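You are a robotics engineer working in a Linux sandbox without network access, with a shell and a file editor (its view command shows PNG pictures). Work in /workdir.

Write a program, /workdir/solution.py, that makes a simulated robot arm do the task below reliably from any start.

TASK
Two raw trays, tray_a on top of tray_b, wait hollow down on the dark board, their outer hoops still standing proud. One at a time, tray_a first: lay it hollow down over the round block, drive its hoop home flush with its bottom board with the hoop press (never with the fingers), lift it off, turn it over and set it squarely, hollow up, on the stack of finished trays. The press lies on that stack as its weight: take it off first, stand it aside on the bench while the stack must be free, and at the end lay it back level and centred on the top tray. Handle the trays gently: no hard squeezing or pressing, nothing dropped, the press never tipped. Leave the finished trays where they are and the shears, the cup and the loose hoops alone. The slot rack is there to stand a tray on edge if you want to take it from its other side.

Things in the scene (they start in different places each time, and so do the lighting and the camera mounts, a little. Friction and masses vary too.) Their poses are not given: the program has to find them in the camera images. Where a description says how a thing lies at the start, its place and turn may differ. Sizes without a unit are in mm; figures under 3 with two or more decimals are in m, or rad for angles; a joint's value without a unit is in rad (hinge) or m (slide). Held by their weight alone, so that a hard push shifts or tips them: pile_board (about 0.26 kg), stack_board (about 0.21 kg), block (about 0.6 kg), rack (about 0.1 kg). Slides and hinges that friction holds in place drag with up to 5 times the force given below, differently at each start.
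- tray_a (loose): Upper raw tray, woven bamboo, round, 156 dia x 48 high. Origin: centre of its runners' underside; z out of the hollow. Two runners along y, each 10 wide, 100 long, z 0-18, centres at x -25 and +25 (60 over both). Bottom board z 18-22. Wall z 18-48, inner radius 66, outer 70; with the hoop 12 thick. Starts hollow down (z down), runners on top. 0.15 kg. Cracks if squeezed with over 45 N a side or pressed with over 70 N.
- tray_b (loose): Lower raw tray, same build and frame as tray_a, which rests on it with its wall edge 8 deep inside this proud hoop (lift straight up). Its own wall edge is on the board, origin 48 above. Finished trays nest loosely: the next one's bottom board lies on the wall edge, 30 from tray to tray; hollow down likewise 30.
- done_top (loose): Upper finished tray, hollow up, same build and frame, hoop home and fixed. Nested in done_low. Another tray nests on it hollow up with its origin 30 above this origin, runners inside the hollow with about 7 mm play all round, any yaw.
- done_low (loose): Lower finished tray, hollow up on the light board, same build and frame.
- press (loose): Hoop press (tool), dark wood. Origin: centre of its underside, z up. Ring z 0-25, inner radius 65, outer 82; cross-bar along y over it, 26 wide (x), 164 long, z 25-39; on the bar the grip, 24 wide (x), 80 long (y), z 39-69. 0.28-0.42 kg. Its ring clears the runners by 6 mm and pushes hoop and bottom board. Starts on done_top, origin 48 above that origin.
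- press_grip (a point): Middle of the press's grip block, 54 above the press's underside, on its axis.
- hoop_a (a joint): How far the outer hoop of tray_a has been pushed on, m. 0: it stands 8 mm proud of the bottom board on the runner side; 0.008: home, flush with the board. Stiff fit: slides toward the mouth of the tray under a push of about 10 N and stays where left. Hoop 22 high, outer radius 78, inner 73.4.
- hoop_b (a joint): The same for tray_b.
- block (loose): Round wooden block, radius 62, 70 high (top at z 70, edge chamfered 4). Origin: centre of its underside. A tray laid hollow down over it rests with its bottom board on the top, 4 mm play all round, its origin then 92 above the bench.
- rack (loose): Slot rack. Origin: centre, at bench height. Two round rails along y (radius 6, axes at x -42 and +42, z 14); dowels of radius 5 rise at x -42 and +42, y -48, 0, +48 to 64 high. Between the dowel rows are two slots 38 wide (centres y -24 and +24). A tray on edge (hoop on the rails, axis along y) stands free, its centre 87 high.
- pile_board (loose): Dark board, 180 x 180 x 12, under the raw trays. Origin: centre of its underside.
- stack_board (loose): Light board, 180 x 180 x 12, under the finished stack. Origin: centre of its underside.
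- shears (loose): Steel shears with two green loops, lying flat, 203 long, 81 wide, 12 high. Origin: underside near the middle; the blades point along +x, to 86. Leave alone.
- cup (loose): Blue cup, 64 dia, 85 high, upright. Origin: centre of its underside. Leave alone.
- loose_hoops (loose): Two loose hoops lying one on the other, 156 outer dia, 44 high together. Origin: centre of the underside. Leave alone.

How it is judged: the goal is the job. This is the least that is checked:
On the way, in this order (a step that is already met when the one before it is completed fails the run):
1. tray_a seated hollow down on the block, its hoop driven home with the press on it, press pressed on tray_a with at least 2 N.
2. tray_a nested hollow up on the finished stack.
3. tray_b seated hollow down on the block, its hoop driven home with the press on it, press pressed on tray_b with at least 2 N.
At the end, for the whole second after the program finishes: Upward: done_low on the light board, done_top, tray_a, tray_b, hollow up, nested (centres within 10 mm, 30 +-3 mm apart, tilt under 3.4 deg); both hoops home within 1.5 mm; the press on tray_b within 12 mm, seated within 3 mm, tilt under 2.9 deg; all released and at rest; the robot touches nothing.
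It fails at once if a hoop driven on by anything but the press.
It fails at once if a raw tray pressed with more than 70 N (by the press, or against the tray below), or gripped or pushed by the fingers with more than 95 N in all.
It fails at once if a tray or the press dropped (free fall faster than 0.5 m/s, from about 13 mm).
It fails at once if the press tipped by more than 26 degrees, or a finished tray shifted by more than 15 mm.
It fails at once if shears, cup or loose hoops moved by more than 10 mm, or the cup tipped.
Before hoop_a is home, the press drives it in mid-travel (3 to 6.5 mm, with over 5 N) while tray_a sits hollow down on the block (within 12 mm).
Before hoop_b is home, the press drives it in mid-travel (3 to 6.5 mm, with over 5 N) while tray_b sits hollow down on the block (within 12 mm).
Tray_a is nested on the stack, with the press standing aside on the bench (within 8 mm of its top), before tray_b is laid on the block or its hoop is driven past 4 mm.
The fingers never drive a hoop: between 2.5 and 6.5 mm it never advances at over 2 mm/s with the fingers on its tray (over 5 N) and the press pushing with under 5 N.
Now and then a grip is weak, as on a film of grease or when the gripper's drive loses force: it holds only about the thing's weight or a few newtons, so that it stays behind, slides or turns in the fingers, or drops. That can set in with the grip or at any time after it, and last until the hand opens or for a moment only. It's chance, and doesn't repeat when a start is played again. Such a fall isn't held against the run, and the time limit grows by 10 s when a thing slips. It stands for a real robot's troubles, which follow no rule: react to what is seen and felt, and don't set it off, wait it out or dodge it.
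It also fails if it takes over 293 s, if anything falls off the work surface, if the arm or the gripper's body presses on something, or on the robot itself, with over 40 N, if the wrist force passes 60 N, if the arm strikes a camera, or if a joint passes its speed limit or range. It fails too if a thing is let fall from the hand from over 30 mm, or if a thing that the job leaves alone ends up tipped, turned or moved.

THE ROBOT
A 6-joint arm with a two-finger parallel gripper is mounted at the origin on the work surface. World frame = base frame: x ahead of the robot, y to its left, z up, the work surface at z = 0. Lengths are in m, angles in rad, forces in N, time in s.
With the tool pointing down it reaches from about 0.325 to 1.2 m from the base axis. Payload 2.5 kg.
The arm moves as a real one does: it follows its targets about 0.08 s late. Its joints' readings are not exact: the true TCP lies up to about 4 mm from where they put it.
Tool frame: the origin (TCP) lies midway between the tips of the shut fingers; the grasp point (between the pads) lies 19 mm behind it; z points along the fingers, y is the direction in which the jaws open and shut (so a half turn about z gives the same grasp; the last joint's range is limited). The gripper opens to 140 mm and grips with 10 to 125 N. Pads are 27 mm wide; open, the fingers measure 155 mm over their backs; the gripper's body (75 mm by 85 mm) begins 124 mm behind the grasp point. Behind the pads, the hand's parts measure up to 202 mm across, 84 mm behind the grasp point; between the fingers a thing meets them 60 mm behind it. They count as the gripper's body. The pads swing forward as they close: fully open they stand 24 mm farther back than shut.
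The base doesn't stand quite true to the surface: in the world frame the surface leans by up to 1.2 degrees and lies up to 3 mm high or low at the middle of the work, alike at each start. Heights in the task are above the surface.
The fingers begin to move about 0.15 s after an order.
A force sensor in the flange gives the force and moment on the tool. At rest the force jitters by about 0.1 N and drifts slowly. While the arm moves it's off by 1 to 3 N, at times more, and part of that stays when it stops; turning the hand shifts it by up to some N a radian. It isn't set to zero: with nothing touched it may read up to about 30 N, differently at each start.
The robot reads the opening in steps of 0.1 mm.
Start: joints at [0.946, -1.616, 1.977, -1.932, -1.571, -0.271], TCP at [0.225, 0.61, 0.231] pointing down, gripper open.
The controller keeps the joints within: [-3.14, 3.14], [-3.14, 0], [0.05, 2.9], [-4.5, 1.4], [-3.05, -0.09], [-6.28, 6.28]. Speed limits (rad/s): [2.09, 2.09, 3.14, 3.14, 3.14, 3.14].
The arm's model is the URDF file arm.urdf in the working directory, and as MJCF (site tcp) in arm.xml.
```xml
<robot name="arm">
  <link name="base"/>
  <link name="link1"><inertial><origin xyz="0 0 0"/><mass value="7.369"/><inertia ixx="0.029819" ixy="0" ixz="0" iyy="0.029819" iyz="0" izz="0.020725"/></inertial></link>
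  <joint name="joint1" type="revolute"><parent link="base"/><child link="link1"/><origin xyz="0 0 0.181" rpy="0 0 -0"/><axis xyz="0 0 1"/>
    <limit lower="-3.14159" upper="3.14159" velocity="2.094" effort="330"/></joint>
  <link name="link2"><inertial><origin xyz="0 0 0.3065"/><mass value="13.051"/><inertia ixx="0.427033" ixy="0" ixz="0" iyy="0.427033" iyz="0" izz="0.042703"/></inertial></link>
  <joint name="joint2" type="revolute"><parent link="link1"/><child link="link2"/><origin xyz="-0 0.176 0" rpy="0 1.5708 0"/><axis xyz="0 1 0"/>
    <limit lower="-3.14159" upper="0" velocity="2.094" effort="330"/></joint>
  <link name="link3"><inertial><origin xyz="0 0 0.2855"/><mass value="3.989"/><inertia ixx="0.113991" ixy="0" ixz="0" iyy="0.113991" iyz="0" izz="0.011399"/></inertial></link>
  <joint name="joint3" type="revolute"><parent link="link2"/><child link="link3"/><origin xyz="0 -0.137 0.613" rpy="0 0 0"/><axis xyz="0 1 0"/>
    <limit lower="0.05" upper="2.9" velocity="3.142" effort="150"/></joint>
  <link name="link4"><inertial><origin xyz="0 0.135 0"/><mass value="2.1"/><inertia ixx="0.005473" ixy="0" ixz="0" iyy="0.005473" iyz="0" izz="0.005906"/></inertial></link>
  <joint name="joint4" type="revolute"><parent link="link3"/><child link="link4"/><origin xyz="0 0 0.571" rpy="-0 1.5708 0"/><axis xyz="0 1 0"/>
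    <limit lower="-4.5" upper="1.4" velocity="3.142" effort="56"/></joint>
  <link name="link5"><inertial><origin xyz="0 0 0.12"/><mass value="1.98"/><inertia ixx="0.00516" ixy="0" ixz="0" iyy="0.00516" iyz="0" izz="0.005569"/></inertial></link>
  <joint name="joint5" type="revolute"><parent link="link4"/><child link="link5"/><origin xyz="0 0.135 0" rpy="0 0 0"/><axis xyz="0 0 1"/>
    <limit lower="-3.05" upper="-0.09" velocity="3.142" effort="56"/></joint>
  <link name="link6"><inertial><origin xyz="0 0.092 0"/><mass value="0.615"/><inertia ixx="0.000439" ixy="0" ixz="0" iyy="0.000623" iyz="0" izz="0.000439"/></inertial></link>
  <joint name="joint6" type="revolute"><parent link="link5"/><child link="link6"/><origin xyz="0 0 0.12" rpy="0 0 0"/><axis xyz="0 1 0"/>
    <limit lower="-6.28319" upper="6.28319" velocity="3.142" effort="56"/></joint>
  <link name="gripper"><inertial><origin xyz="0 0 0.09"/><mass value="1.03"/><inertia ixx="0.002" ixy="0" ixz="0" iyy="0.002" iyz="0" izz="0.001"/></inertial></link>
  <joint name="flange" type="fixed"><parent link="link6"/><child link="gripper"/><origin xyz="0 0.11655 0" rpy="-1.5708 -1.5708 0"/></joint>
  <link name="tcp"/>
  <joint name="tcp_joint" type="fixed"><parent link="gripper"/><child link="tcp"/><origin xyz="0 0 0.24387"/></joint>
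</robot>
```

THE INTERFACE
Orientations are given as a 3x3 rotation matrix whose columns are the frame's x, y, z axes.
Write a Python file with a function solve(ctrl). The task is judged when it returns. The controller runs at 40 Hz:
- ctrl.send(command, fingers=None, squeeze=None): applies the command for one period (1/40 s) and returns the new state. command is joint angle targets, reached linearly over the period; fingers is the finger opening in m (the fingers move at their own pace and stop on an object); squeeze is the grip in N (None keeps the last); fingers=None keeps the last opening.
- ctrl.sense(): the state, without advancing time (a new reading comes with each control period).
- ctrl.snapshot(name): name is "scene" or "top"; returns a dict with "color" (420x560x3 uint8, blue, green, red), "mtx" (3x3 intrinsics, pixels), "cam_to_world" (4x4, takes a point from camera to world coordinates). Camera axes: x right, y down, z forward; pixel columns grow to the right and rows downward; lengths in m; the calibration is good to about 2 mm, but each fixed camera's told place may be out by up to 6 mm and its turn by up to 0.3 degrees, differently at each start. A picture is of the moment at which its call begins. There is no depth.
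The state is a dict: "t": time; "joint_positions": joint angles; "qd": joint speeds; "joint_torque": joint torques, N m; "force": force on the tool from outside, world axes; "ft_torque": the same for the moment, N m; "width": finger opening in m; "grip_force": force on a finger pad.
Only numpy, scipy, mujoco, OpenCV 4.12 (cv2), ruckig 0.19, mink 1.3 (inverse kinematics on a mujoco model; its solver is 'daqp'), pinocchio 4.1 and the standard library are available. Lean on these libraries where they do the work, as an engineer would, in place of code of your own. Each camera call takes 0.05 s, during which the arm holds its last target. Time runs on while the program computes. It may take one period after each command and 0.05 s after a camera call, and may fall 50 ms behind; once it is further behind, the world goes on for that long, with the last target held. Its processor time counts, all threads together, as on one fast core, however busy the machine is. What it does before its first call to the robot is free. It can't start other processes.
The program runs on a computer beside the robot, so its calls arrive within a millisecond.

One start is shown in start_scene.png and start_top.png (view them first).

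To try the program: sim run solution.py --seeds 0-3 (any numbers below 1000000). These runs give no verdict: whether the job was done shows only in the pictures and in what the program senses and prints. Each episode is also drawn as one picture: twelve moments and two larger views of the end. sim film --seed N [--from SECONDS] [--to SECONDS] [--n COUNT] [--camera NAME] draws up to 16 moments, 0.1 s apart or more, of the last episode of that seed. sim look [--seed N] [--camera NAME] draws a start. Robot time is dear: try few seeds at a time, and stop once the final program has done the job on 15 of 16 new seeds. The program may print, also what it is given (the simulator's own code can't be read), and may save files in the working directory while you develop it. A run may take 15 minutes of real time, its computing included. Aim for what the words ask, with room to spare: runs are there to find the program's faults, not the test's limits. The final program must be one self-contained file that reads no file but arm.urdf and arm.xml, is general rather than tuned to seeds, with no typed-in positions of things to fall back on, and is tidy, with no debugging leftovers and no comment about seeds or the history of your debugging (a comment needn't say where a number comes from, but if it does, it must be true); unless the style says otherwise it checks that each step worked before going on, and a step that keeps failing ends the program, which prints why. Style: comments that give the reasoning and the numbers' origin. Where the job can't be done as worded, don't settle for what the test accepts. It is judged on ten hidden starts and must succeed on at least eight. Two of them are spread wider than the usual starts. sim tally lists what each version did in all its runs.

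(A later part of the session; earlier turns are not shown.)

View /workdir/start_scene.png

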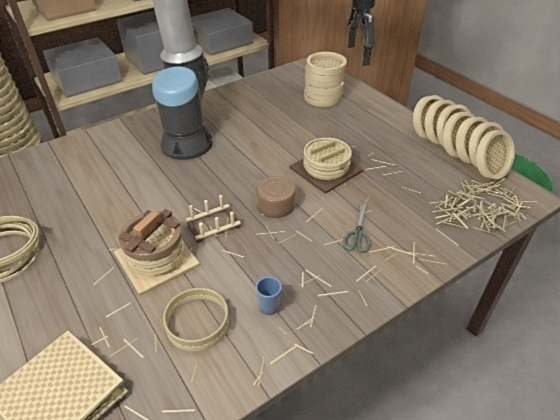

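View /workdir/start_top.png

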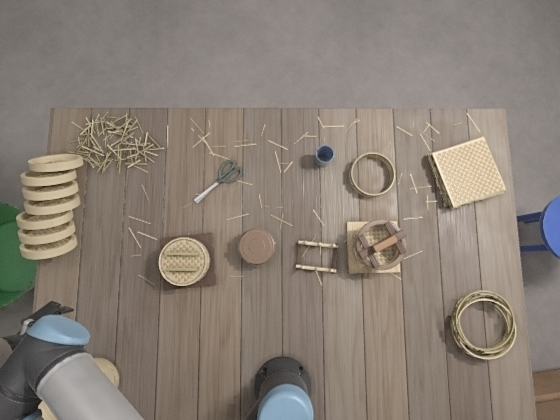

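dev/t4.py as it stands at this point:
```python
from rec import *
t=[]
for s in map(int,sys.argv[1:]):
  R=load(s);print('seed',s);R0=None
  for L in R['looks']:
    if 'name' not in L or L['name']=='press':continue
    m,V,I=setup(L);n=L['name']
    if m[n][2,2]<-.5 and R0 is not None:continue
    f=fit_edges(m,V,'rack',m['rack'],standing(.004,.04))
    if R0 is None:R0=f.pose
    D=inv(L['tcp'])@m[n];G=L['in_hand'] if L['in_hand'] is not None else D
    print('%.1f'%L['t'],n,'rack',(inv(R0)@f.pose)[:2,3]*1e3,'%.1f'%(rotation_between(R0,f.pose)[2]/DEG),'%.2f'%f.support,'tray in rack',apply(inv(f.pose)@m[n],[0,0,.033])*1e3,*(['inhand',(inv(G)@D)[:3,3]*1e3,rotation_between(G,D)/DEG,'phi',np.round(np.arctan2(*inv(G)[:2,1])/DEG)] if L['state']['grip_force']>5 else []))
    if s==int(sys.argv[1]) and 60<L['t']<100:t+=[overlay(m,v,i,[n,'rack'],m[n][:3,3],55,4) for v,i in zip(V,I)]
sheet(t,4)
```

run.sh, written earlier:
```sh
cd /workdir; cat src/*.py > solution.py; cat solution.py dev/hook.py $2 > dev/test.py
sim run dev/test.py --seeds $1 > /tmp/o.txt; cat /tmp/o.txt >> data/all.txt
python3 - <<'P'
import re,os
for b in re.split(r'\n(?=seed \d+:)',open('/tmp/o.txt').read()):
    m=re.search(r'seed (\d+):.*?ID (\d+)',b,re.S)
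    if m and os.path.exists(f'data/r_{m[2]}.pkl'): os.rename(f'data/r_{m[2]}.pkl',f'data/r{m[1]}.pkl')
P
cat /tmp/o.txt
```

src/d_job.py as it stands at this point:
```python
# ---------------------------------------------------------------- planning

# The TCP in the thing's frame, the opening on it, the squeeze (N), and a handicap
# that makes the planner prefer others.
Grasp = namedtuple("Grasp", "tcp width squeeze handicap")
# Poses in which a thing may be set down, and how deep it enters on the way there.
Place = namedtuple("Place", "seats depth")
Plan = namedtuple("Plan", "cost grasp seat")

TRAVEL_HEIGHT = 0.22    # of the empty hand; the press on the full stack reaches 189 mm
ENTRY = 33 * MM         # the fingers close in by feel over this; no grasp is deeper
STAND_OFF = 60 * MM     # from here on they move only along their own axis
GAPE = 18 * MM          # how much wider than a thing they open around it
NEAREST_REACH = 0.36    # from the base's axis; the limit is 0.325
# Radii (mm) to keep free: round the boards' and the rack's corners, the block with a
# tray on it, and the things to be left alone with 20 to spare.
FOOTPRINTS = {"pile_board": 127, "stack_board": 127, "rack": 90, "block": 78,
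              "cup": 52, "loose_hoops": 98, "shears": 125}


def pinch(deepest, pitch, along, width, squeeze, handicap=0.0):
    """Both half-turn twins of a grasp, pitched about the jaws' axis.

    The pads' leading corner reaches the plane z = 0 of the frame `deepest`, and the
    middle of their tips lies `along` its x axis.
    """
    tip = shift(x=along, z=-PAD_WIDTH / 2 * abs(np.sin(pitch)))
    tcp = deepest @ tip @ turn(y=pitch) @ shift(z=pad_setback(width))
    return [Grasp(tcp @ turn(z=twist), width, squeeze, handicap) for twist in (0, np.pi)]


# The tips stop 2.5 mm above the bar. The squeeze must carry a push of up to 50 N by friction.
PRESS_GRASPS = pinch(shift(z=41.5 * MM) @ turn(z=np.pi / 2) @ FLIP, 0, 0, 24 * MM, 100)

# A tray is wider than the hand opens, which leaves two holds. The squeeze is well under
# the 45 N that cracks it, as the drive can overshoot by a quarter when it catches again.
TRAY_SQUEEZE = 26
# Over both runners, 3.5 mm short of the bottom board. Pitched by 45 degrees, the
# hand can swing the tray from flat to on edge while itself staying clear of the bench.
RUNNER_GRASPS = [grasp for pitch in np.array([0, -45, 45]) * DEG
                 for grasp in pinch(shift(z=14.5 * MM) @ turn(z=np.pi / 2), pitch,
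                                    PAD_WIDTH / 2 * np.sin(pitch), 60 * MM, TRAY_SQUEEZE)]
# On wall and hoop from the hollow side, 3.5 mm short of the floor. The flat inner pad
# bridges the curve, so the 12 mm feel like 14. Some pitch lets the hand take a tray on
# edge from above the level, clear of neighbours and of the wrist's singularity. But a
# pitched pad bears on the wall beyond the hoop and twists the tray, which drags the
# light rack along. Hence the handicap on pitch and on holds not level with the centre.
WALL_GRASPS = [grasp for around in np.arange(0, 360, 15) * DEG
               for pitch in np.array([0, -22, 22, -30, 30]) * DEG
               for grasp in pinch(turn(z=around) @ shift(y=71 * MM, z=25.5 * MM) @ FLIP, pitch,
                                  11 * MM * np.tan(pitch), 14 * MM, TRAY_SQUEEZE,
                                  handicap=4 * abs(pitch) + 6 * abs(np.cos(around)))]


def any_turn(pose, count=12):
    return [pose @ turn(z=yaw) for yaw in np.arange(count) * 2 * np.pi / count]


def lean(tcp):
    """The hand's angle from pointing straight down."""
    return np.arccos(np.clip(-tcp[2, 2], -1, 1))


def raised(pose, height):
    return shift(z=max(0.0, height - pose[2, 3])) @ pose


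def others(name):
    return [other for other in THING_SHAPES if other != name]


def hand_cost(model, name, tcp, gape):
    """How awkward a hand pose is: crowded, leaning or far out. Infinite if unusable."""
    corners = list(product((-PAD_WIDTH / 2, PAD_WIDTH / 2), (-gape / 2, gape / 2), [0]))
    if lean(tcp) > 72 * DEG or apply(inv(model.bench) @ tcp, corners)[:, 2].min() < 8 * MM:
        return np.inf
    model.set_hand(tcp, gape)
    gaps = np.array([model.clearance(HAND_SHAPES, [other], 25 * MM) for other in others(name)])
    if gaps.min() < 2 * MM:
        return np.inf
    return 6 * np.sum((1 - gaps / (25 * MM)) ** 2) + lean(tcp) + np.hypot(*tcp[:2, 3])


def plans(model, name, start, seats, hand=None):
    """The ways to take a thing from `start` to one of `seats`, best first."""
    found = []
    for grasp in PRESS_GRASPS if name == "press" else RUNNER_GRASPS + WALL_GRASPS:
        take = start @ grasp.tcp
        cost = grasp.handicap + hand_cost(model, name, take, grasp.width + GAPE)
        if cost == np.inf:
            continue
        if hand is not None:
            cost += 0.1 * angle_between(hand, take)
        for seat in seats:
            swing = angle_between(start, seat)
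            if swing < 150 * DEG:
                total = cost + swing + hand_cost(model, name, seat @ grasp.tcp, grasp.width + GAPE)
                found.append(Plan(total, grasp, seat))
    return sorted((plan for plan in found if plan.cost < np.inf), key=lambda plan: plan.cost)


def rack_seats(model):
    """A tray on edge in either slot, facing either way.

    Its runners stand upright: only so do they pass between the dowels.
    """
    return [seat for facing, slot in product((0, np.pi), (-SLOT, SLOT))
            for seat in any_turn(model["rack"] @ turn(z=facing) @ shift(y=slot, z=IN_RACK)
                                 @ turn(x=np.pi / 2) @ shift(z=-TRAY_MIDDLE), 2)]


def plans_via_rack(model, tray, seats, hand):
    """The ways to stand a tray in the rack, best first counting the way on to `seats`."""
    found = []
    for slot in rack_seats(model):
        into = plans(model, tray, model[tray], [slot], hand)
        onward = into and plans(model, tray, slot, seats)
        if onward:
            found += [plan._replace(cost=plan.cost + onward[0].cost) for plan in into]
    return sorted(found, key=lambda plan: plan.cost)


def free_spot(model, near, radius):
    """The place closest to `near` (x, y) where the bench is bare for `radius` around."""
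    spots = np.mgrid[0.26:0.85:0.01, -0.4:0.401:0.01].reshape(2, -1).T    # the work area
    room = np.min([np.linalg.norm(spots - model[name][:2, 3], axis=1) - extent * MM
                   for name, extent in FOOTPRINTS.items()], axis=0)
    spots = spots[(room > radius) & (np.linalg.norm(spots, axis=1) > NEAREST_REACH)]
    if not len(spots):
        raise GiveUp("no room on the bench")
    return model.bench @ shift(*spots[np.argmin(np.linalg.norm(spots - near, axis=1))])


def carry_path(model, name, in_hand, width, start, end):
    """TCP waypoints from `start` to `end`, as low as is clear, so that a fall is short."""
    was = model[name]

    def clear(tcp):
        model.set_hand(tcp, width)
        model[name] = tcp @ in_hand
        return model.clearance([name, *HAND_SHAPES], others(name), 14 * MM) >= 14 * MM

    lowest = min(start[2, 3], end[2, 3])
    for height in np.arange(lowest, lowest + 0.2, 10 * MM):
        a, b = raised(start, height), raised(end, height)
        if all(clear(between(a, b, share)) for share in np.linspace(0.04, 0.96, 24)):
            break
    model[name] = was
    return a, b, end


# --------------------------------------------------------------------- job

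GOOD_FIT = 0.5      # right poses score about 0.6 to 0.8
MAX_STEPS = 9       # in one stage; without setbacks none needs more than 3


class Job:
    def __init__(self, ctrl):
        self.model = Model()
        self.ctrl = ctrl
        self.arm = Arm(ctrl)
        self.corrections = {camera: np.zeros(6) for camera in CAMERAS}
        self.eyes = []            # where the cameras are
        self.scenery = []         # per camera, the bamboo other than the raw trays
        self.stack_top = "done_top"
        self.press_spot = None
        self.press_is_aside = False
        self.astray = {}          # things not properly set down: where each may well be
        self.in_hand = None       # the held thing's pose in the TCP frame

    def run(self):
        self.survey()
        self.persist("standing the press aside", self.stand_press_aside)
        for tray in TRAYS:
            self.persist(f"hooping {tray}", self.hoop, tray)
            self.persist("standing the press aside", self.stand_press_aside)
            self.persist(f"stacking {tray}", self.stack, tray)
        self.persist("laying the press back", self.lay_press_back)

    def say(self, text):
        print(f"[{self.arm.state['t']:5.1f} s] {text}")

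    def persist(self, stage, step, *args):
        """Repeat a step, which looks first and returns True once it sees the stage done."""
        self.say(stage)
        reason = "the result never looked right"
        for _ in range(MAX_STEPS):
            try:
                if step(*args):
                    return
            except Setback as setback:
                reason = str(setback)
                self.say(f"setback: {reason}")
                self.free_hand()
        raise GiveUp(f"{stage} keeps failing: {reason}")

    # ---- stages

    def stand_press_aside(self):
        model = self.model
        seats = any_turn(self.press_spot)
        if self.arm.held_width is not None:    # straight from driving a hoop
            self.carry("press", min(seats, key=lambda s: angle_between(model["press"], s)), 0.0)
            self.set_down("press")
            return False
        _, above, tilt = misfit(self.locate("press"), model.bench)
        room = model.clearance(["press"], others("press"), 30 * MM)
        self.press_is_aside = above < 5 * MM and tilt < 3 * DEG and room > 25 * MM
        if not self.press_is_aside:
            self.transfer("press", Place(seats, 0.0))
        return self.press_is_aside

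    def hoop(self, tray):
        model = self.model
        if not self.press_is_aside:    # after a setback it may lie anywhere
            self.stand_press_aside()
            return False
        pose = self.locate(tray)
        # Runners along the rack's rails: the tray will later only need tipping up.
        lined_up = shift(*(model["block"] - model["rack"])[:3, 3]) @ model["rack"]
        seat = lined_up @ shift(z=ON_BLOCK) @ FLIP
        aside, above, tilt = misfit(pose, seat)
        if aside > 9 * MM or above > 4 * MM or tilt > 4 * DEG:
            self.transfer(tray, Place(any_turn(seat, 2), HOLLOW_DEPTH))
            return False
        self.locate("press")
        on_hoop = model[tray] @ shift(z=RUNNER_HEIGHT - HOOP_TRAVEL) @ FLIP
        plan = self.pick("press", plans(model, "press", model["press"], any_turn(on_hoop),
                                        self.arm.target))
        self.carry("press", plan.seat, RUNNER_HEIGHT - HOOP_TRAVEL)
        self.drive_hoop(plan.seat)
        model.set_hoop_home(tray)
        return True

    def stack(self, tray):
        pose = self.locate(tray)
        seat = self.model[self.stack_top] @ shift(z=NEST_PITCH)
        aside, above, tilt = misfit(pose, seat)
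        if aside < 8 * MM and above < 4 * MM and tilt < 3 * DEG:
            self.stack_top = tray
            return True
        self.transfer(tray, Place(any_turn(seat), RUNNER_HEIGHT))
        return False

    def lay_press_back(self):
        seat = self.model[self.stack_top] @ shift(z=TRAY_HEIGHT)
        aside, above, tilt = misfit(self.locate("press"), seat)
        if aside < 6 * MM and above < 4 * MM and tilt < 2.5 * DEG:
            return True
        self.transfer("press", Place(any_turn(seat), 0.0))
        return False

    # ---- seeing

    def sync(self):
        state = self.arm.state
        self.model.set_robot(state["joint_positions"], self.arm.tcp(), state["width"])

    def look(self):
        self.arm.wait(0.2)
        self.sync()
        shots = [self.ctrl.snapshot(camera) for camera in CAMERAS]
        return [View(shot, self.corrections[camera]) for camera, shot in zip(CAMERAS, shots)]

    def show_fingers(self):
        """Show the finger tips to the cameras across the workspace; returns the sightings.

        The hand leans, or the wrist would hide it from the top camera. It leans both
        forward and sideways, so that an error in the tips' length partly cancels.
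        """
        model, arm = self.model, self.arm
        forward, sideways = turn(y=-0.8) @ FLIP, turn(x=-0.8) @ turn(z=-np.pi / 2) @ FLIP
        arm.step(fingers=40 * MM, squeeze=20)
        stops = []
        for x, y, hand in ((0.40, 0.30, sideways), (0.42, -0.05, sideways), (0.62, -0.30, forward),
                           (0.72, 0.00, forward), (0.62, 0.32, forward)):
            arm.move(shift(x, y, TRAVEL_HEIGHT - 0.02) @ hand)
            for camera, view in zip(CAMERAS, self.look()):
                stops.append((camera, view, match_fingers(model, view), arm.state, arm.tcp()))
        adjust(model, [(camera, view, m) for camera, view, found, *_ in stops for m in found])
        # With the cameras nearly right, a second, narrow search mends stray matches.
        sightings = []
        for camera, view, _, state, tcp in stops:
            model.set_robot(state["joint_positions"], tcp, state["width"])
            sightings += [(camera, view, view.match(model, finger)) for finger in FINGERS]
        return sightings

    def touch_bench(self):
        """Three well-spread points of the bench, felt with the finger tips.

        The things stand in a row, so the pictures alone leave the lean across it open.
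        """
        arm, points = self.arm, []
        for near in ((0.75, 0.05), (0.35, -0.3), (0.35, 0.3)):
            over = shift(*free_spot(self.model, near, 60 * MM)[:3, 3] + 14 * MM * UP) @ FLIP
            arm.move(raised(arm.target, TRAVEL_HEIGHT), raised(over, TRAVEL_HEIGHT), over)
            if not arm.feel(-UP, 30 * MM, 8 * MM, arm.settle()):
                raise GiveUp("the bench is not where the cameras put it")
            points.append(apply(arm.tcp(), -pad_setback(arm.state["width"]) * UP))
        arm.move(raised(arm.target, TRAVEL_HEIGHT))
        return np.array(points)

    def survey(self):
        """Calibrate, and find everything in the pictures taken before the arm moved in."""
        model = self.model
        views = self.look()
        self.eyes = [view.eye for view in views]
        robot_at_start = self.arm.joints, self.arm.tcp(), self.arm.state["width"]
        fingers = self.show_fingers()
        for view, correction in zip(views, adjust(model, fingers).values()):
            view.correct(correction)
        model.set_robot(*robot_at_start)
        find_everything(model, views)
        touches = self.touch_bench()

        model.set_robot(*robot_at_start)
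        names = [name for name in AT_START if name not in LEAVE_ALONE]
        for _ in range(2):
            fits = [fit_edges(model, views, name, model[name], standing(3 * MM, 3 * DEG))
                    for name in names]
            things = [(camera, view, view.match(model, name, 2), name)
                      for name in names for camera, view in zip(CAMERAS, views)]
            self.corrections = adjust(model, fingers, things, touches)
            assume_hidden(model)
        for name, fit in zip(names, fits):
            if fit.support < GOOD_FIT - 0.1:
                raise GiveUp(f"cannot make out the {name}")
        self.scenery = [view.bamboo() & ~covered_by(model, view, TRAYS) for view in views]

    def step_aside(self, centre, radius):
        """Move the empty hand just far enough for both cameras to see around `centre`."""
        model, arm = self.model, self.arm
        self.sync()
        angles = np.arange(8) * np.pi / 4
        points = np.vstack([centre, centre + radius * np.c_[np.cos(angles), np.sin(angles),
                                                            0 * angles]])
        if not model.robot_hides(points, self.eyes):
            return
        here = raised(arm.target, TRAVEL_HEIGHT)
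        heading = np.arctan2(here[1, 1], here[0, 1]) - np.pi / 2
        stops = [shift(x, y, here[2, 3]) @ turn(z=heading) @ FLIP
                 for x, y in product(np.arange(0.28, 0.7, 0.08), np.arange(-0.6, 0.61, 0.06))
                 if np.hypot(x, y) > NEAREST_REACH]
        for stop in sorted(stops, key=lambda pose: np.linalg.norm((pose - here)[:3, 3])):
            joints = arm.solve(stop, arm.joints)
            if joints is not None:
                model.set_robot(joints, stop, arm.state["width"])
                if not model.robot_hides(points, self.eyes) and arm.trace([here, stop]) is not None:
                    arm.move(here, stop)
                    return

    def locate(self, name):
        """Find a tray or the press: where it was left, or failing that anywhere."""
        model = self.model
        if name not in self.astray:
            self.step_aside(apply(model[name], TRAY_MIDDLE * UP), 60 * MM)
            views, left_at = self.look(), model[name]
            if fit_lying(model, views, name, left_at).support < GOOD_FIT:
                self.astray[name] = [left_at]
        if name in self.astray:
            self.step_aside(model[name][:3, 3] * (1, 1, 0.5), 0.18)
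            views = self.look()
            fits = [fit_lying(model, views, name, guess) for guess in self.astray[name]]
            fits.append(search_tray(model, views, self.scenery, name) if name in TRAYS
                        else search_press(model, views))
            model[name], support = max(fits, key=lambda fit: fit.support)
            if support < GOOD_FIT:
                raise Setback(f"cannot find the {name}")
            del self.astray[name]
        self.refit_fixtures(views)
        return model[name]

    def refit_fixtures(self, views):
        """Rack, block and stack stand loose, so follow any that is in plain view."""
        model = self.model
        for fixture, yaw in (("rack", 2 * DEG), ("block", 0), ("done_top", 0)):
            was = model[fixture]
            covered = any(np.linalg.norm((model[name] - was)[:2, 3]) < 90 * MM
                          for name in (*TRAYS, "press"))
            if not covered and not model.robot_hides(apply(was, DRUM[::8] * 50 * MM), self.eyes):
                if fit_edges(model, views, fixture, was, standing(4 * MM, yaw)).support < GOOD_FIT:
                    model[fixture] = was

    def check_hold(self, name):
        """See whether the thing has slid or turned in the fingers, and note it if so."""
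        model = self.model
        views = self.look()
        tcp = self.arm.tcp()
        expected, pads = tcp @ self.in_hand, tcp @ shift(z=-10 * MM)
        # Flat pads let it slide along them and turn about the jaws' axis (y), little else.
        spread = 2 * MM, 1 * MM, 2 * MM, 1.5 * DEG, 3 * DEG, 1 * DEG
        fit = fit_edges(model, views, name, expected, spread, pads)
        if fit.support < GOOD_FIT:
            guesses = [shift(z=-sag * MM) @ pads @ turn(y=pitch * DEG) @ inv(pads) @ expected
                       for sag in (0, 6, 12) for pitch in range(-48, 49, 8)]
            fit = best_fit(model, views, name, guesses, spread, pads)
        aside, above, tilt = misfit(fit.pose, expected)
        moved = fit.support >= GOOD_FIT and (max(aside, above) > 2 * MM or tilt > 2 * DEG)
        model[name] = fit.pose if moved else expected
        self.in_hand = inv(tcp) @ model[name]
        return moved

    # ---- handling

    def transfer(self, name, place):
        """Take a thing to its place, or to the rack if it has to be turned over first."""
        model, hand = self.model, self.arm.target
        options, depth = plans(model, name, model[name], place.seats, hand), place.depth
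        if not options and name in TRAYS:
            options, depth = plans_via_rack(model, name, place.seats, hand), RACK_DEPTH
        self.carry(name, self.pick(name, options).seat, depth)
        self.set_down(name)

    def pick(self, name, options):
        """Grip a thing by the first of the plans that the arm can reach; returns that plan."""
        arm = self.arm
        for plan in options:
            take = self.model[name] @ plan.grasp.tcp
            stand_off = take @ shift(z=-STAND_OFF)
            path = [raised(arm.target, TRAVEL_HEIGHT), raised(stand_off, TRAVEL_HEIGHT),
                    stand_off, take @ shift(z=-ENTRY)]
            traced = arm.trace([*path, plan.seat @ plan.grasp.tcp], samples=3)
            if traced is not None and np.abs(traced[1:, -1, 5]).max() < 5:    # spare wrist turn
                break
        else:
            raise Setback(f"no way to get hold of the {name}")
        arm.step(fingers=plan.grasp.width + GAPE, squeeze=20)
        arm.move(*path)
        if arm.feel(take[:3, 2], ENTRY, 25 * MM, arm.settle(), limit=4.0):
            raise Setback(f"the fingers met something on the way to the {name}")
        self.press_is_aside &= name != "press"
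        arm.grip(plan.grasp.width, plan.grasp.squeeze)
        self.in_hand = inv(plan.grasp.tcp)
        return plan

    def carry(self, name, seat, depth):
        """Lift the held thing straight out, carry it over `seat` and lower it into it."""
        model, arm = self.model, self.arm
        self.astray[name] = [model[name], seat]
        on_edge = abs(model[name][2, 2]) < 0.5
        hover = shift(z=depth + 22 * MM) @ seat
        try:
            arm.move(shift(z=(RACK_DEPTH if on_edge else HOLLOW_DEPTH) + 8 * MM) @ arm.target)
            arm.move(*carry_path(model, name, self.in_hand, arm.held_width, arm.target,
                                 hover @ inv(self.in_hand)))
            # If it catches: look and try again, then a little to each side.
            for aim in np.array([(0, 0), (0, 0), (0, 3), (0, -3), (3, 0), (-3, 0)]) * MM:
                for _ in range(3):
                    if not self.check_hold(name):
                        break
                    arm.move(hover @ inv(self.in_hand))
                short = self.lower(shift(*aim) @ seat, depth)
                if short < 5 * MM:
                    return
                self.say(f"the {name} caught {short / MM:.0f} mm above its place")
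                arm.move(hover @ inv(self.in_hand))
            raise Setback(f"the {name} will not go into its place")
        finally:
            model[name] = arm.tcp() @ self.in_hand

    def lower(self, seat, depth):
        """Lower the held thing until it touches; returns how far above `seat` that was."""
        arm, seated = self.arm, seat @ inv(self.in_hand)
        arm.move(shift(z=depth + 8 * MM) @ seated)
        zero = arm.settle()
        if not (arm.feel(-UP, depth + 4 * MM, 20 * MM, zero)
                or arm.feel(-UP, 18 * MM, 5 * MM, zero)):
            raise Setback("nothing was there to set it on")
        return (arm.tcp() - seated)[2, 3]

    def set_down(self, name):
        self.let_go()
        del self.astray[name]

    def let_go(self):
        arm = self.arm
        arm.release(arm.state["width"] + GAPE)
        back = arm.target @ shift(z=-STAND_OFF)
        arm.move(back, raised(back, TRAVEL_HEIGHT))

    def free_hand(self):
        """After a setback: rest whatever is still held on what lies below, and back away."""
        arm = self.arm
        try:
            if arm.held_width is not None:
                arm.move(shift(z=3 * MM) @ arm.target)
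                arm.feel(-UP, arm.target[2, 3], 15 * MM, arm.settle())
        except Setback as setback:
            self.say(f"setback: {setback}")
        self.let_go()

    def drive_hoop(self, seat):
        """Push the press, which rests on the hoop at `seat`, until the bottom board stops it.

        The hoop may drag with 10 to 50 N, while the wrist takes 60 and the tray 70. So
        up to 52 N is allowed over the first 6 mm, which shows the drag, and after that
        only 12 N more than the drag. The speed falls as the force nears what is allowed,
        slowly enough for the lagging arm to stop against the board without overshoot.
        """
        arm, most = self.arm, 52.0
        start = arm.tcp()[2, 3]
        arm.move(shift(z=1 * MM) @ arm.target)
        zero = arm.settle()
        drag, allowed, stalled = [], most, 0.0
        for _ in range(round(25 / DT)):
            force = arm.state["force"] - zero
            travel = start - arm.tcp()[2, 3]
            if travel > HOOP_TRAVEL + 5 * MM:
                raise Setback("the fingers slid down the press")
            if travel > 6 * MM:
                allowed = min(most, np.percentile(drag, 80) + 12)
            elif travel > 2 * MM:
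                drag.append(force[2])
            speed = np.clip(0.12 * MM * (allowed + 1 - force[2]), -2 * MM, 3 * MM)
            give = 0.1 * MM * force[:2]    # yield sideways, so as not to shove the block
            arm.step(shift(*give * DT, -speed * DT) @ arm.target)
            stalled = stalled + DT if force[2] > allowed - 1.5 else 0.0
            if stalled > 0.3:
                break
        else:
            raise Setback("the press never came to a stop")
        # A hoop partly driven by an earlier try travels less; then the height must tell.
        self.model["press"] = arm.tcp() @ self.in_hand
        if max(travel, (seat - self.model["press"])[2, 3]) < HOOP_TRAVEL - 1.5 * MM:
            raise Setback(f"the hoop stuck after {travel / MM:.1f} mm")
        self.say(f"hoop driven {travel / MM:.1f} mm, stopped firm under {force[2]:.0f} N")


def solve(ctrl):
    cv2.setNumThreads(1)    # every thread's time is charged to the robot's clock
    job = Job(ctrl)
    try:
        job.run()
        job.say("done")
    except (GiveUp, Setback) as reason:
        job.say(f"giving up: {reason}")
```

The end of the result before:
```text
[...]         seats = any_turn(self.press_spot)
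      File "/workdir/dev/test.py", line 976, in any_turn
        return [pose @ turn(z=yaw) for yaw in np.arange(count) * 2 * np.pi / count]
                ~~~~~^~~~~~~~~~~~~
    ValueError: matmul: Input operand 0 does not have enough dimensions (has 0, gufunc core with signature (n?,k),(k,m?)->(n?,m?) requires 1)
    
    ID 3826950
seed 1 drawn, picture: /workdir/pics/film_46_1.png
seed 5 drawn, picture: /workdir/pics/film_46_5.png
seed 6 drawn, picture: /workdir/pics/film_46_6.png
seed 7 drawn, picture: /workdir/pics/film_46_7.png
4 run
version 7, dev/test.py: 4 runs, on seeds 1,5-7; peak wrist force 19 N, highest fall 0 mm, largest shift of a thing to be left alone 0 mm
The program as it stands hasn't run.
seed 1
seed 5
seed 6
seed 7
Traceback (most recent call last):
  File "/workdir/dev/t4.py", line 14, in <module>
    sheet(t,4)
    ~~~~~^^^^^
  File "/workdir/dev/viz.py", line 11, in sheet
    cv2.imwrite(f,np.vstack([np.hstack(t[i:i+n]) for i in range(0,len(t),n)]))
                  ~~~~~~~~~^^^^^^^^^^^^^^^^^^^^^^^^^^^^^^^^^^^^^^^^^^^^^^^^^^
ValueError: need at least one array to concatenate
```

```bash
cd /workdir; python3 - <<'E'
p='src/d_job.py';s=open(p).read()
s=s.replace('''        self.survey()
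''','''        self.survey()
        # Near the block, with 35 mm to spare round the press's 82.
        self.press_spot = free_spot(self.model, self.model["block"][:2, 3], 117 * MM)
''')
open(p,'w').write(s)
E
bash dev/run.sh 1,5,6,7 | grep -v 'loc press\|hold press\|s\] st\|s\] hooping'; sim tally | tail -2;  python3 dev/t4.py 1 5 6 7 | grep -v 'inhand \[[ -]*0\. '
```

```text
seed 1: ran (184.91 s, 4.51 s of it while the program computed)
  peaks (forces smoothed over 0.04 s; joint_speed as a share of its limit): {'wrist_N': 19.06, 'joint_speed': 0.56}
  printed:
       24.7 bench [ 11.8 -13.1 999.8  -5.4] ('cup', [722.0, -122.0]) ('tray_', [518.0, 378.0]) ('press', [552.0, -363.0]) ('loose', [758.0, -318.0]) ('rack', [425.0, -160.0]) ('block', [540.0, 142.0]) ('shear', [758.0, 270.0])
       35.5 touch press 2.6
       38.1 loc tray_a [518.5 378.4  86.6] d [ 0.1 -0.   0.8] tilt 0.0 sup 0.75
       45.2 hold tray_a False sup 0.75 [-0.3 -1.2  0.1] [1.1 0.5 0.1] w 58.7 f 26
       48.3 touch tray_a 0.7
       50.6 loc tray_a [538.1 143.7  91. ] d [-1.3  0.2 -0.7] tilt 0.0 sup 0.80
       61.3 touch press -2.2
    [ 66.5 s] hoop driven 7.4 mm, stopped firm under 23 N
       71.1 touch press -1.4
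       73.8 loc tray_a [538.3 143.6  91.4] d [ 0.2 -0.1  0.3] tilt 0.0 sup 0.83
       82.7 hold tray_a True sup 0.74 [0.3 2.4 0. ] [ 0.6  0.2 -0.3] w 58.5 f 26
       83.3 hold tray_a False sup 0.80 [0.2 0.2 0. ] [ 0.2  0.2 -0.1] w 58.5 f 26
       87.6 touch tray_a -1.3
       89.3 loc tray_a [ 423.  -168.2   88.5] d [ 1.  -0.6  1. ] tilt 0.7 sup 0.72
       98.8 hold tray_a True sup 0.69 [0.6 0.4 2.1] [-0.6 -0.7  0.1] w 10.2 f 24
       99.4 hold tray_a False sup 0.70 [0.3 0.  0.1] [ 0.  -0.3 -0. ] w 10.2 f 24
       102.0 touch tray_a 0.7
       104.3 loc tray_a [ 552.8 -364.2   76. ] d [ 3.8 -0.5 -2.5] tilt 0.0 sup 0.59
       104.6 loc tray_b [519.  378.   56.2] d [ 0.2 -0.1  0.5] tilt 0.0 sup 0.65
       112.5 hold tray_b False sup 0.72 [-0.4 -0.9  0.3] [0.8 0.5 0. ] w 58.8 f 26
       115.6 touch tray_b 0.4
       117.9 loc tray_b [537.9 144.   91.2] d [-1.3  0.4 -0.3] tilt 0.0 sup 0.80
       128.4 touch press -1.2
    [133.8 s] hoop driven 7.5 mm, stopped firm under 23 N
       138.3 touch press -0.4
       140.9 loc tray_b [538.1 143.8  91.4] d [ 0.3 -0.2  0.3] tilt 0.0 sup 0.85
       149.8 hold tray_b True sup 0.76 [0.5 2.5 0. ] [ 0.6  0.1 -0.2] w 58.5 f 26
       150.3 hold tray_b False sup 0.76 [-0.2  0.  -0.2] [ 0.   0.3 -0.1] w 58.5 f 26
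       154.7 touch tray_b -1.4
       156.3 loc tray_b [ 422.2 -168.    88.8] d [-0.4 -0.3  1.4] tilt 0.7 sup 0.73
       165.9 hold tray_b True sup 0.74 [2.3 2.1 4.7] [ 0.8 -2.9  0. ] w 10.8 f 25
       166.6 hold tray_b False sup 0.74 [ 0.3 -0.1  0.4] [-0.  -0.3 -0.1] w 10.8 f 25
       168.7 touch tray_b 3.1
       170.9 loc tray_b [ 554.  -365.2  106.8] d [ 1.6 -1.4 -2.3] tilt 0.0 sup 0.63 ('rack', [0.6, 3.5])
    [170.9 s] laying the press back
       181.7 touch press 0.7
    [183.5 s] done
    ID 3857559
seed 5: ran (193.26 s, 4.88 s of it while the program computed)
  peaks (forces smoothed over 0.04 s; joint_speed as a share of its limit): {'wrist_N': 19.2, 'joint_speed': 0.56}
  printed:
       25.0 bench [ 12.  -13.1 999.8  -5.6] ('cup', [750.0, -130.0]) ('tray_', [424.0, 362.0]) ('press', [531.0, -345.0]) ('loose', [758.0, -314.0]) ('rack', [545.0, 65.0]) ('block', [552.0, -106.0]) ('shear', [694.0, 250.0])
       35.5 touch press 0.9
       38.1 loc tray_a [423.7 362.2  84.6] d [-0.3 -0.2 -0.2] tilt 0.0 sup 0.75
       46.4 hold tray_a False sup 0.84 [0.1 0.2 0.3] [0.6 0.7 0.2] w 59.1 f 26
       49.6 touch tray_a -0.4
       51.9 loc tray_a [ 551.  -104.7   94.4] d [-0.5  0.3  0.3] tilt 0.0 sup 0.79
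       62.4 touch press -1.8
    [ 67.8 s] hoop driven 7.3 mm, stopped firm under 23 N
       72.4 touch press -1.0
       75.0 loc tray_a [ 551.8 -104.7   95.4] d [0.8 0.  1. ] tilt 0.0 sup 0.82
       83.2 hold tray_a True sup 0.76 [-0.1 -2.8 -0.8] [-0.2  0.  -0.4] w 58.4 f 26
       83.8 hold tray_a False sup 0.75 [ 0.1 -0.1 -0.5] [ 0.  -0.1 -0.2] w 58.4 f 26
       88.2 touch tray_a -1.3
       89.8 loc tray_a [544.9  75.6  87.1] d [-0.1  0.3  1.4] tilt 0.9 sup 0.74
       98.9 hold tray_a True sup 0.62 [2.8 3.  3. ] [ 0.9 -2.8  1. ] w 10.5 f 24
       99.7 hold tray_a False sup 0.61 [1.  0.3 0.1] [ 0.  -0.8  0.2] w 10.5 f 24
       102.3 touch tray_a 0.4
       104.7 loc tray_a [ 529.  -345.    78.4] d [-1.4 -2.   0.6] tilt 0.0 sup 0.68 ('rack', [0.5, -1.5]) ('block', [0.2, 1.1])
       105.0 loc tray_b [423.9 362.2  54.1] d [-0.4  0.2 -0.7] tilt 0.0 sup 0.83
       113.6 hold tray_b False sup 0.84 [-0.1 -0.2  0.9] [ 0.5  0.7 -0.1] w 58.7 f 27
       116.9 touch tray_b -0.4
       119.2 loc tray_b [ 552.2 -104.9   95.8] d [ 0.4 -0.3  1.8] tilt 0.0 sup 0.81
       129.8 touch press -2.4
    [135.6 s] hoop driven 8.1 mm, stopped firm under 23 N
       140.2 touch press -1.1
       142.8 loc tray_b [ 551.8 -104.7   95.3] d [-0.4  0.1 -0.6] tilt 0.0 sup 0.78
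       151.6 hold tray_b True sup 0.69 [0.2 3.9 0.7] [-1.5  0.2 -0.3] w 58.4 f 26
       152.2 hold tray_b False sup 0.76 [-0.2  0.8 -0.5] [0.5 0.4 0.2] w 58.4 f 26
       156.3 touch tray_b -0.1
       158.0 loc tray_b [538.4   6.9  87.8] d [-0.1 -1.4  0.1] tilt 0.8 sup 0.80
       167.0 hold tray_b True sup 0.71 [1.7 0.7 5. ] [-1.1 -2.1  0. ] w 10.4 f 24
       167.7 hold tray_b False sup 0.72 [0.2 0.2 0. ] [ 0.  -0.2  0. ] w 10.4 f 25
       170.4 touch tray_b 0.1
       172.6 loc tray_b [ 529.1 -344.7  108.7] d [ 0.5 -0.2  0.2] tilt 0.0 sup 0.64
    [172.6 s] laying the press back
    [178.1 s] setback: it slipped out of the fingers
       190.0 touch press -1.8
    [191.8 s] done
    ID 3957896
seed 6: ran (190.77 s, 5.12 s of it while the program computed)
  peaks (forces smoothed over 0.04 s; joint_speed as a share of its limit): {'wrist_N': 19.3, 'joint_speed': 0.57}
  printed:
       25.0 bench [ 11.8 -13.  999.8  -5.4] ('cup', [802.0, -118.0]) ('tray_', [534.0, -389.0]) ('press', [575.0, 350.0]) ('loose', [766.0, -262.0]) ('rack', [454.0, -125.0]) ('block', [539.0, 77.0]) ('shear', [774.0, 250.0])
       35.7 touch press 1.7
       38.2 loc tray_a [ 533.6 -388.4   96.4] d [-0.2  0.1  0.4] tilt 0.0 sup 0.80
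       46.8 hold tray_a False sup 0.80 [-0.  -1.2  0.4] [ 0.2  1.  -0.2] w 58.7 f 26
       49.9 touch tray_a 0.6
       52.2 loc tray_a [538.4  77.4  92.5] d [-1.1 -1.  -0.1] tilt 0.0 sup 0.83
    [ 57.4 s] setback: the grip is weak, 28 N
       59.9 loc tray_a [538.3  77.5  92.5] d [-0.1  0.2 -0. ] tilt 0.0 sup 0.82
       69.2 touch press -0.5
    [ 74.6 s] hoop driven 7.7 mm, stopped firm under 23 N
       78.9 touch press 0.4
       81.4 loc tray_a [538.4  77.4  92.5] d [ 0.1 -0.1  0.1] tilt 0.0 sup 0.86
       90.2 hold tray_a True sup 0.66 [-0.8 -2.9  0.6] [-0.8 -0.  -0.1] w 58.4 f 26
       90.8 hold tray_a False sup 0.72 [-0.4  0.3 -0.1] [ 0.2 -0.2 -0. ] w 58.4 f 26
       94.7 touch tray_a 0.5
       96.4 loc tray_a [462.5 -67.7  86.1] d [ 0.7 -0.3 -2.4] tilt 2.4 sup 0.72
       105.5 hold tray_a False sup 0.59 [-0.5  1.2  1. ] [ 1.2  0.2 -0.1] w 10.4 f 25
       108.1 touch tray_a 1.1
       110.4 loc tray_a [571.8 354.3  69.6] d [-1.8  0.7 -0.3] tilt 0.0 sup 0.77 ('rack', [0.0, -3.2]) ('block', [-1.1, 0.1])
       110.7 loc tray_b [ 534.2 -388.5   66.7] d [0.1 0.4 0.8] tilt 0.0 sup 0.82
       119.7 hold tray_b False sup 0.81 [-0.1 -1.   0.4] [ 0.1  1.  -0. ] w 58.7 f 26
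       122.7 touch tray_b 0.8
       125.0 loc tray_b [537.8  77.5  93. ] d [-0.9 -1.   0.2] tilt 0.0 sup 0.83
       135.0 touch press -0.7
    [140.8 s] hoop driven 8.2 mm, stopped firm under 23 N
       145.1 touch press 0.3
       147.6 loc tray_b [537.7  77.5  92.8] d [-0.1 -0.  -0.2] tilt 0.0 sup 0.85
       156.2 hold tray_b True sup 0.68 [-1.1 -4.6  1. ] [-0.5  0.  -0.3] w 58.2 f 26
       156.8 hold tray_b False sup 0.68 [-0.2 -0.2  0.2] [-0.2 -0.1  0.1] w 58.2 f 26
       161.0 touch tray_b -0.4
       162.6 loc tray_b [457.4 -68.6  86.5] d [-2.6  1.7 -1.1] tilt 0.3 sup 0.71
       172.1 hold tray_b True sup 0.72 [1.2 0.3 5.9] [-1.8 -2.6  0.7] w 10.9 f 25
       172.9 hold tray_b False sup 0.71 [ 0.1 -0.3  0.4] [ 0.3  0.2 -0.1] w 10.9 f 25
       175.5 touch tray_b 0.8
       177.6 loc tray_b [571.2 352.1  99.6] d [-0.3 -2.6 -0.7] tilt 0.0 sup 0.64 ('rack', [-2.7, -3.9])
    [177.6 s] laying the press back
       187.4 touch press -0.2
    [189.3 s] done
    ID 4229320
seed 7: ran (185.29 s, 4.44 s of it while the program computed)
  peaks (forces smoothed over 0.04 s; joint_speed as a share of its limit): {'wrist_N': 19.57, 'joint_speed': 0.56}
  printed:
       25.1 bench [ 11.8 -12.8 999.8  -5.4] ('cup', [746.0, -106.0]) ('tray_', [514.0, 332.0]) ('press', [509.0, -308.0]) ('loose', [774.0, -322.0]) ('rack', [509.0, 64.0]) ('block', [459.0, -120.0]) ('shear', [742.0, 302.0])
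       35.3 touch press 0.5
       37.8 loc tray_a [513.5 333.2  85.3] d [-0.1  1.  -1.1] tilt 0.0 sup 0.74
       46.2 hold tray_a False sup 0.75 [0.4 0.8 0.7] [ 0.8  1.2 -0.1] w 58.8 f 26
       49.6 touch tray_a -1.1
       52.0 loc tray_a [ 458.6 -117.5   94. ] d [0.8 0.7 1.7] tilt 0.0 sup 0.79
       62.6 touch press -1.3
    [ 67.8 s] hoop driven 7.3 mm, stopped firm under 23 N
       72.3 touch press 0.2
       74.8 loc tray_a [ 458.6 -117.5   94.7] d [-0.   0.   0.7] tilt 0.0 sup 0.84
       83.8 hold tray_a True sup 0.81 [-0.2  3.5  0.2] [ 1.  -0.  -0.5] w 58.5 f 26
       84.4 hold tray_a False sup 0.74 [-0.3  0.2 -0.2] [0.2 0.3 0.3] w 58.5 f 26
       88.5 touch tray_a -0.2
       90.2 loc tray_a [510.2   6.1  87.7] d [ 0.2 -2.1  0.5] tilt 1.0 sup 0.81
       99.8 hold tray_a True sup 0.57 [0.3 2.8 2.7] [-0.6 -1.4  0.6] w 10.4 f 25
       100.5 hold tray_a False sup 0.56 [0.2 0.3 0.2] [ 0.3 -0.2 -0. ] w 10.4 f 25
       103.2 touch tray_a 0.3
       104.7 loc tray_a [ 507.5 -309.3   75.7] d [-1.5 -0.  -1.1] tilt 0.0 sup 0.61 ('rack', [-0.1, 3.1])
       105.0 loc tray_b [513.9 332.9  55.6] d [-0.1  1.  -0.8] tilt 0.0 sup 0.86
       113.6 hold tray_b False sup 0.76 [0.4 1.  0.9] [ 0.6  1.1 -0.1] w 58.7 f 26
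       116.9 touch tray_b -0.7
       119.2 loc tray_b [ 458.7 -117.2   94.4] d [1.  0.8 1.6] tilt 0.0 sup 0.84
       129.6 touch press -0.6
    [135.0 s] hoop driven 7.8 mm, stopped firm under 23 N
       139.3 touch press 0.8
       141.8 loc tray_b [ 458.7 -117.3   94.8] d [-0.  -0.   0.4] tilt 0.0 sup 0.85
       150.8 hold tray_b True sup 0.79 [-0.4  3.5  0.2] [ 0.9  0.3 -0.1] w 58.5 f 26
       151.4 hold tray_b False sup 0.76 [-0.3  0.2 -0.3] [0.2 0.  0.1] w 58.5 f 26
       155.5 touch tray_b -0.1
       157.1 loc tray_b [511.4   9.5  87.6] d [ 0.1 -1.9  0.2] tilt 0.9 sup 0.80
       166.6 hold tray_b True sup 0.60 [-0.2  3.4  2.8] [-0.2 -1.7  0.6] w 10.5 f 25
       167.3 hold tray_b False sup 0.58 [-0.3 -0.3 -0. ] [-0.1 -0.3 -0.1] w 10.5 f 25
       169.9 touch tray_b 0.7
       171.4 loc tray_b [ 510.8 -310.7  108.1] d [ 3.7 -1.8  1.7] tilt 0.0 sup 0.65 ('rack', [-0.6, 3.2])
    [171.4 s] laying the press back
       182.0 touch press -0.6
    [183.8 s] done
    ID 3826950
seed 1 drawn, picture: /workdir/pics/film_50_1.png
seed 5 drawn, picture: /workdir/pics/film_50_5.png
seed 6 drawn, picture: /workdir/pics/film_50_6.png
seed 7 drawn, picture: /workdir/pics/film_50_7.png
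4 run
version 8, dev/test.py: 4 runs, on seeds 1,5-7; peak wrist force 20 N, highest fall 3 mm, largest shift of a thing to be left alone 8 mm
The program as it stands hasn't run.
seed 1
38.1 tray_a rack [0. 0.] 0.0 0.67 tray in rack [  26.6 -544.7   57.8]
82.7 tray_a rack [-0.1  0.3] -0.1 0.65 tray in rack [ -0.8 -26.  153.3] inhand [-0.2 -0.1  2.4] [0.  0.5 0.5] phi 90.0
89.3 tray_a rack [-0.2  0.6] 0.0 0.64 tray in rack [ -1.1 -24.1  87. ]
98.8 tray_a rack [-0.9  0.1] 0.0 0.73 tray in rack [-166.7  171.7  146.9] inhand [0.5 0.5 2.1] [-0.8 -0.4 -0.4] phi 90.0
104.3 tray_a rack [-0.7  0.2] -0.1 0.71 tray in rack [-170.5  171.2  103.1]
149.8 tray_b rack [-0.5  0.1] -0.1 0.62 tray in rack [ -1.  -25.9 153.3] inhand [-0.1 -0.1  2.6] [0.  0.6 0.4] phi 90.0
156.3 tray_b rack [-0.7  0.3] 0.1 0.65 tray in rack [  0.  -23.8  87.3]
165.9 tray_b rack [-0.6 -3.5] 1.7 0.72 tray in rack [-165.7  179.1  177.6] inhand [1.6 2.7 4.7] [-2.3  1.7 -0.9] phi 90.0
170.9 tray_b rack [-0.5 -3.7] 1.6 0.69 tray in rack [-167.2  181.2  133.9]
seed 5
38.1 tray_a rack [-0.  0.] 0.0 0.75 tray in rack [ 146.1 -284.2   56.8]
83.2 tray_a rack [0. 0.] 0.0 0.75 tray in rack [ -0.7  27.3 152.1] inhand [ 0.1 -0.9  2.8] [ 0.3 -0.2  0.3] phi 90.0
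89.8 tray_a rack [0.  0.5] 0.3 0.74 tray in rack [-0.5 22.9 87.2]
98.9 tray_a rack [-0.6  1.9] -1.1 0.76 tray in rack [-31.1 404.  147.7] inhand [1.6 3.7 3. ] [-2.5  1.8  0. ] phi 90.0
104.7 tray_a rack [-0.6  1.5] -1.2 0.75 tray in rack [-29.2 408.7 106.1]
151.6 tray_b rack [-0.5  2.3] -1.1 0.74 tray in rack [ -0.8  19.6 152.8] inhand [-0.2 -0.8  3.9] [-0.2 -1.5  0.2] phi 90.0
158.0 tray_b rack [-0.8  1.6] -0.9 0.68 tray in rack [-0.1 24.9 87.4]
167.0 tray_b rack [0.  0.4] -0.5 0.76 tray in rack [-25.6 409.2 180.9] inhand [1.4 1.2 5. ] [-2.2 -0.3 -0.9] phi 90.0
172.6 tray_b rack [-0.   0.5] -0.4 0.76 tray in rack [-24.7 410.1 136.3]
seed 6
38.2 tray_a rack [0. 0.] 0.0 0.66 tray in rack [-118.1  250.2   57.5]
90.2 tray_a rack [0.1 0. ] 0.0 0.65 tray in rack [ -0.5 -20.3 153.8] inhand [-0.4  0.6  3. ] [-0.  -0.8  0.2] phi 90.0
96.4 tray_a rack [ 0.2 -0.1] -0.0 0.68 tray in rack [ -1.  -23.7  86.5]
110.4 tray_a rack [-0.5  3.3] 1.7 0.75 tray in rack [ -61.5 -492.1  105.8]
156.2 tray_b rack [0.  3.1] 2.2 0.67 tray in rack [ -0.6 -18.6 154.1] inhand [-0.5  1.   4.7] [ 0.2 -0.5  0.2] phi 90.0
162.6 tray_b rack [-0.1  3.3] 1.7 0.69 tray in rack [  2.4 -25.6  85.7]
172.1 tray_b rack [1.8 7.5] -0.4 0.71 tray in rack [ -45.8 -499.   181.5] inhand [-1.3 -0.3  5.9] [-2.7 -1.7  0.3] phi -90.0
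177.6 tray_b rack [1.9 7.4] -0.4 0.72 tray in rack [ -45.6 -495.5  135.8]
seed 7
37.8 tray_a rack [-0.  0.] 0.0 0.76 tray in rack [ 18.  267.5  55.9]
83.8 tray_a rack [-0.1  0. ] -0.1 0.72 tray in rack [  1.  -21.4 153.7] inhand [0.1 0.3 3.5] [-0.4  1.   0.3] phi -90.0
90.2 tray_a rack [ 0.1 -0.2] -0.2 0.75 tray in rack [ -0.1 -26.   87.7]
99.8 tray_a rack [0.1 2.7] 1.2 0.76 tray in rack [ -23.4 -373.7  147.6] inhand [-0.6 -2.7  2.8] [-1.  -0.8 -1. ] phi -90.0
104.7 tray_a rack [0.  3.2] 1.4 0.76 tray in rack [ -26.2 -376.7  104.2]
150.8 tray_b rack [-0.1  3.1] 1.2 0.73 tray in rack [  0.8 -21.4 153.7] inhand [-0.2 -0.3  3.5] [0.1 1.  0.2] phi 90.0
157.1 tray_b rack [0.2 2.3] 1.3 0.73 tray in rack [ -0.3 -25.1  87.6]
166.6 tray_b rack [-0.4  6.2] 3.3 0.80 tray in rack [ -39.  -375.5  176.8] inhand [0.3 3.3 2.8] [-1.3 -0.4 -1.2] phi 90.0
171.4 tray_b rack [-0.5  6.5] 3.4 0.79 tray in rack [ -35.6 -381.   136.5]
```

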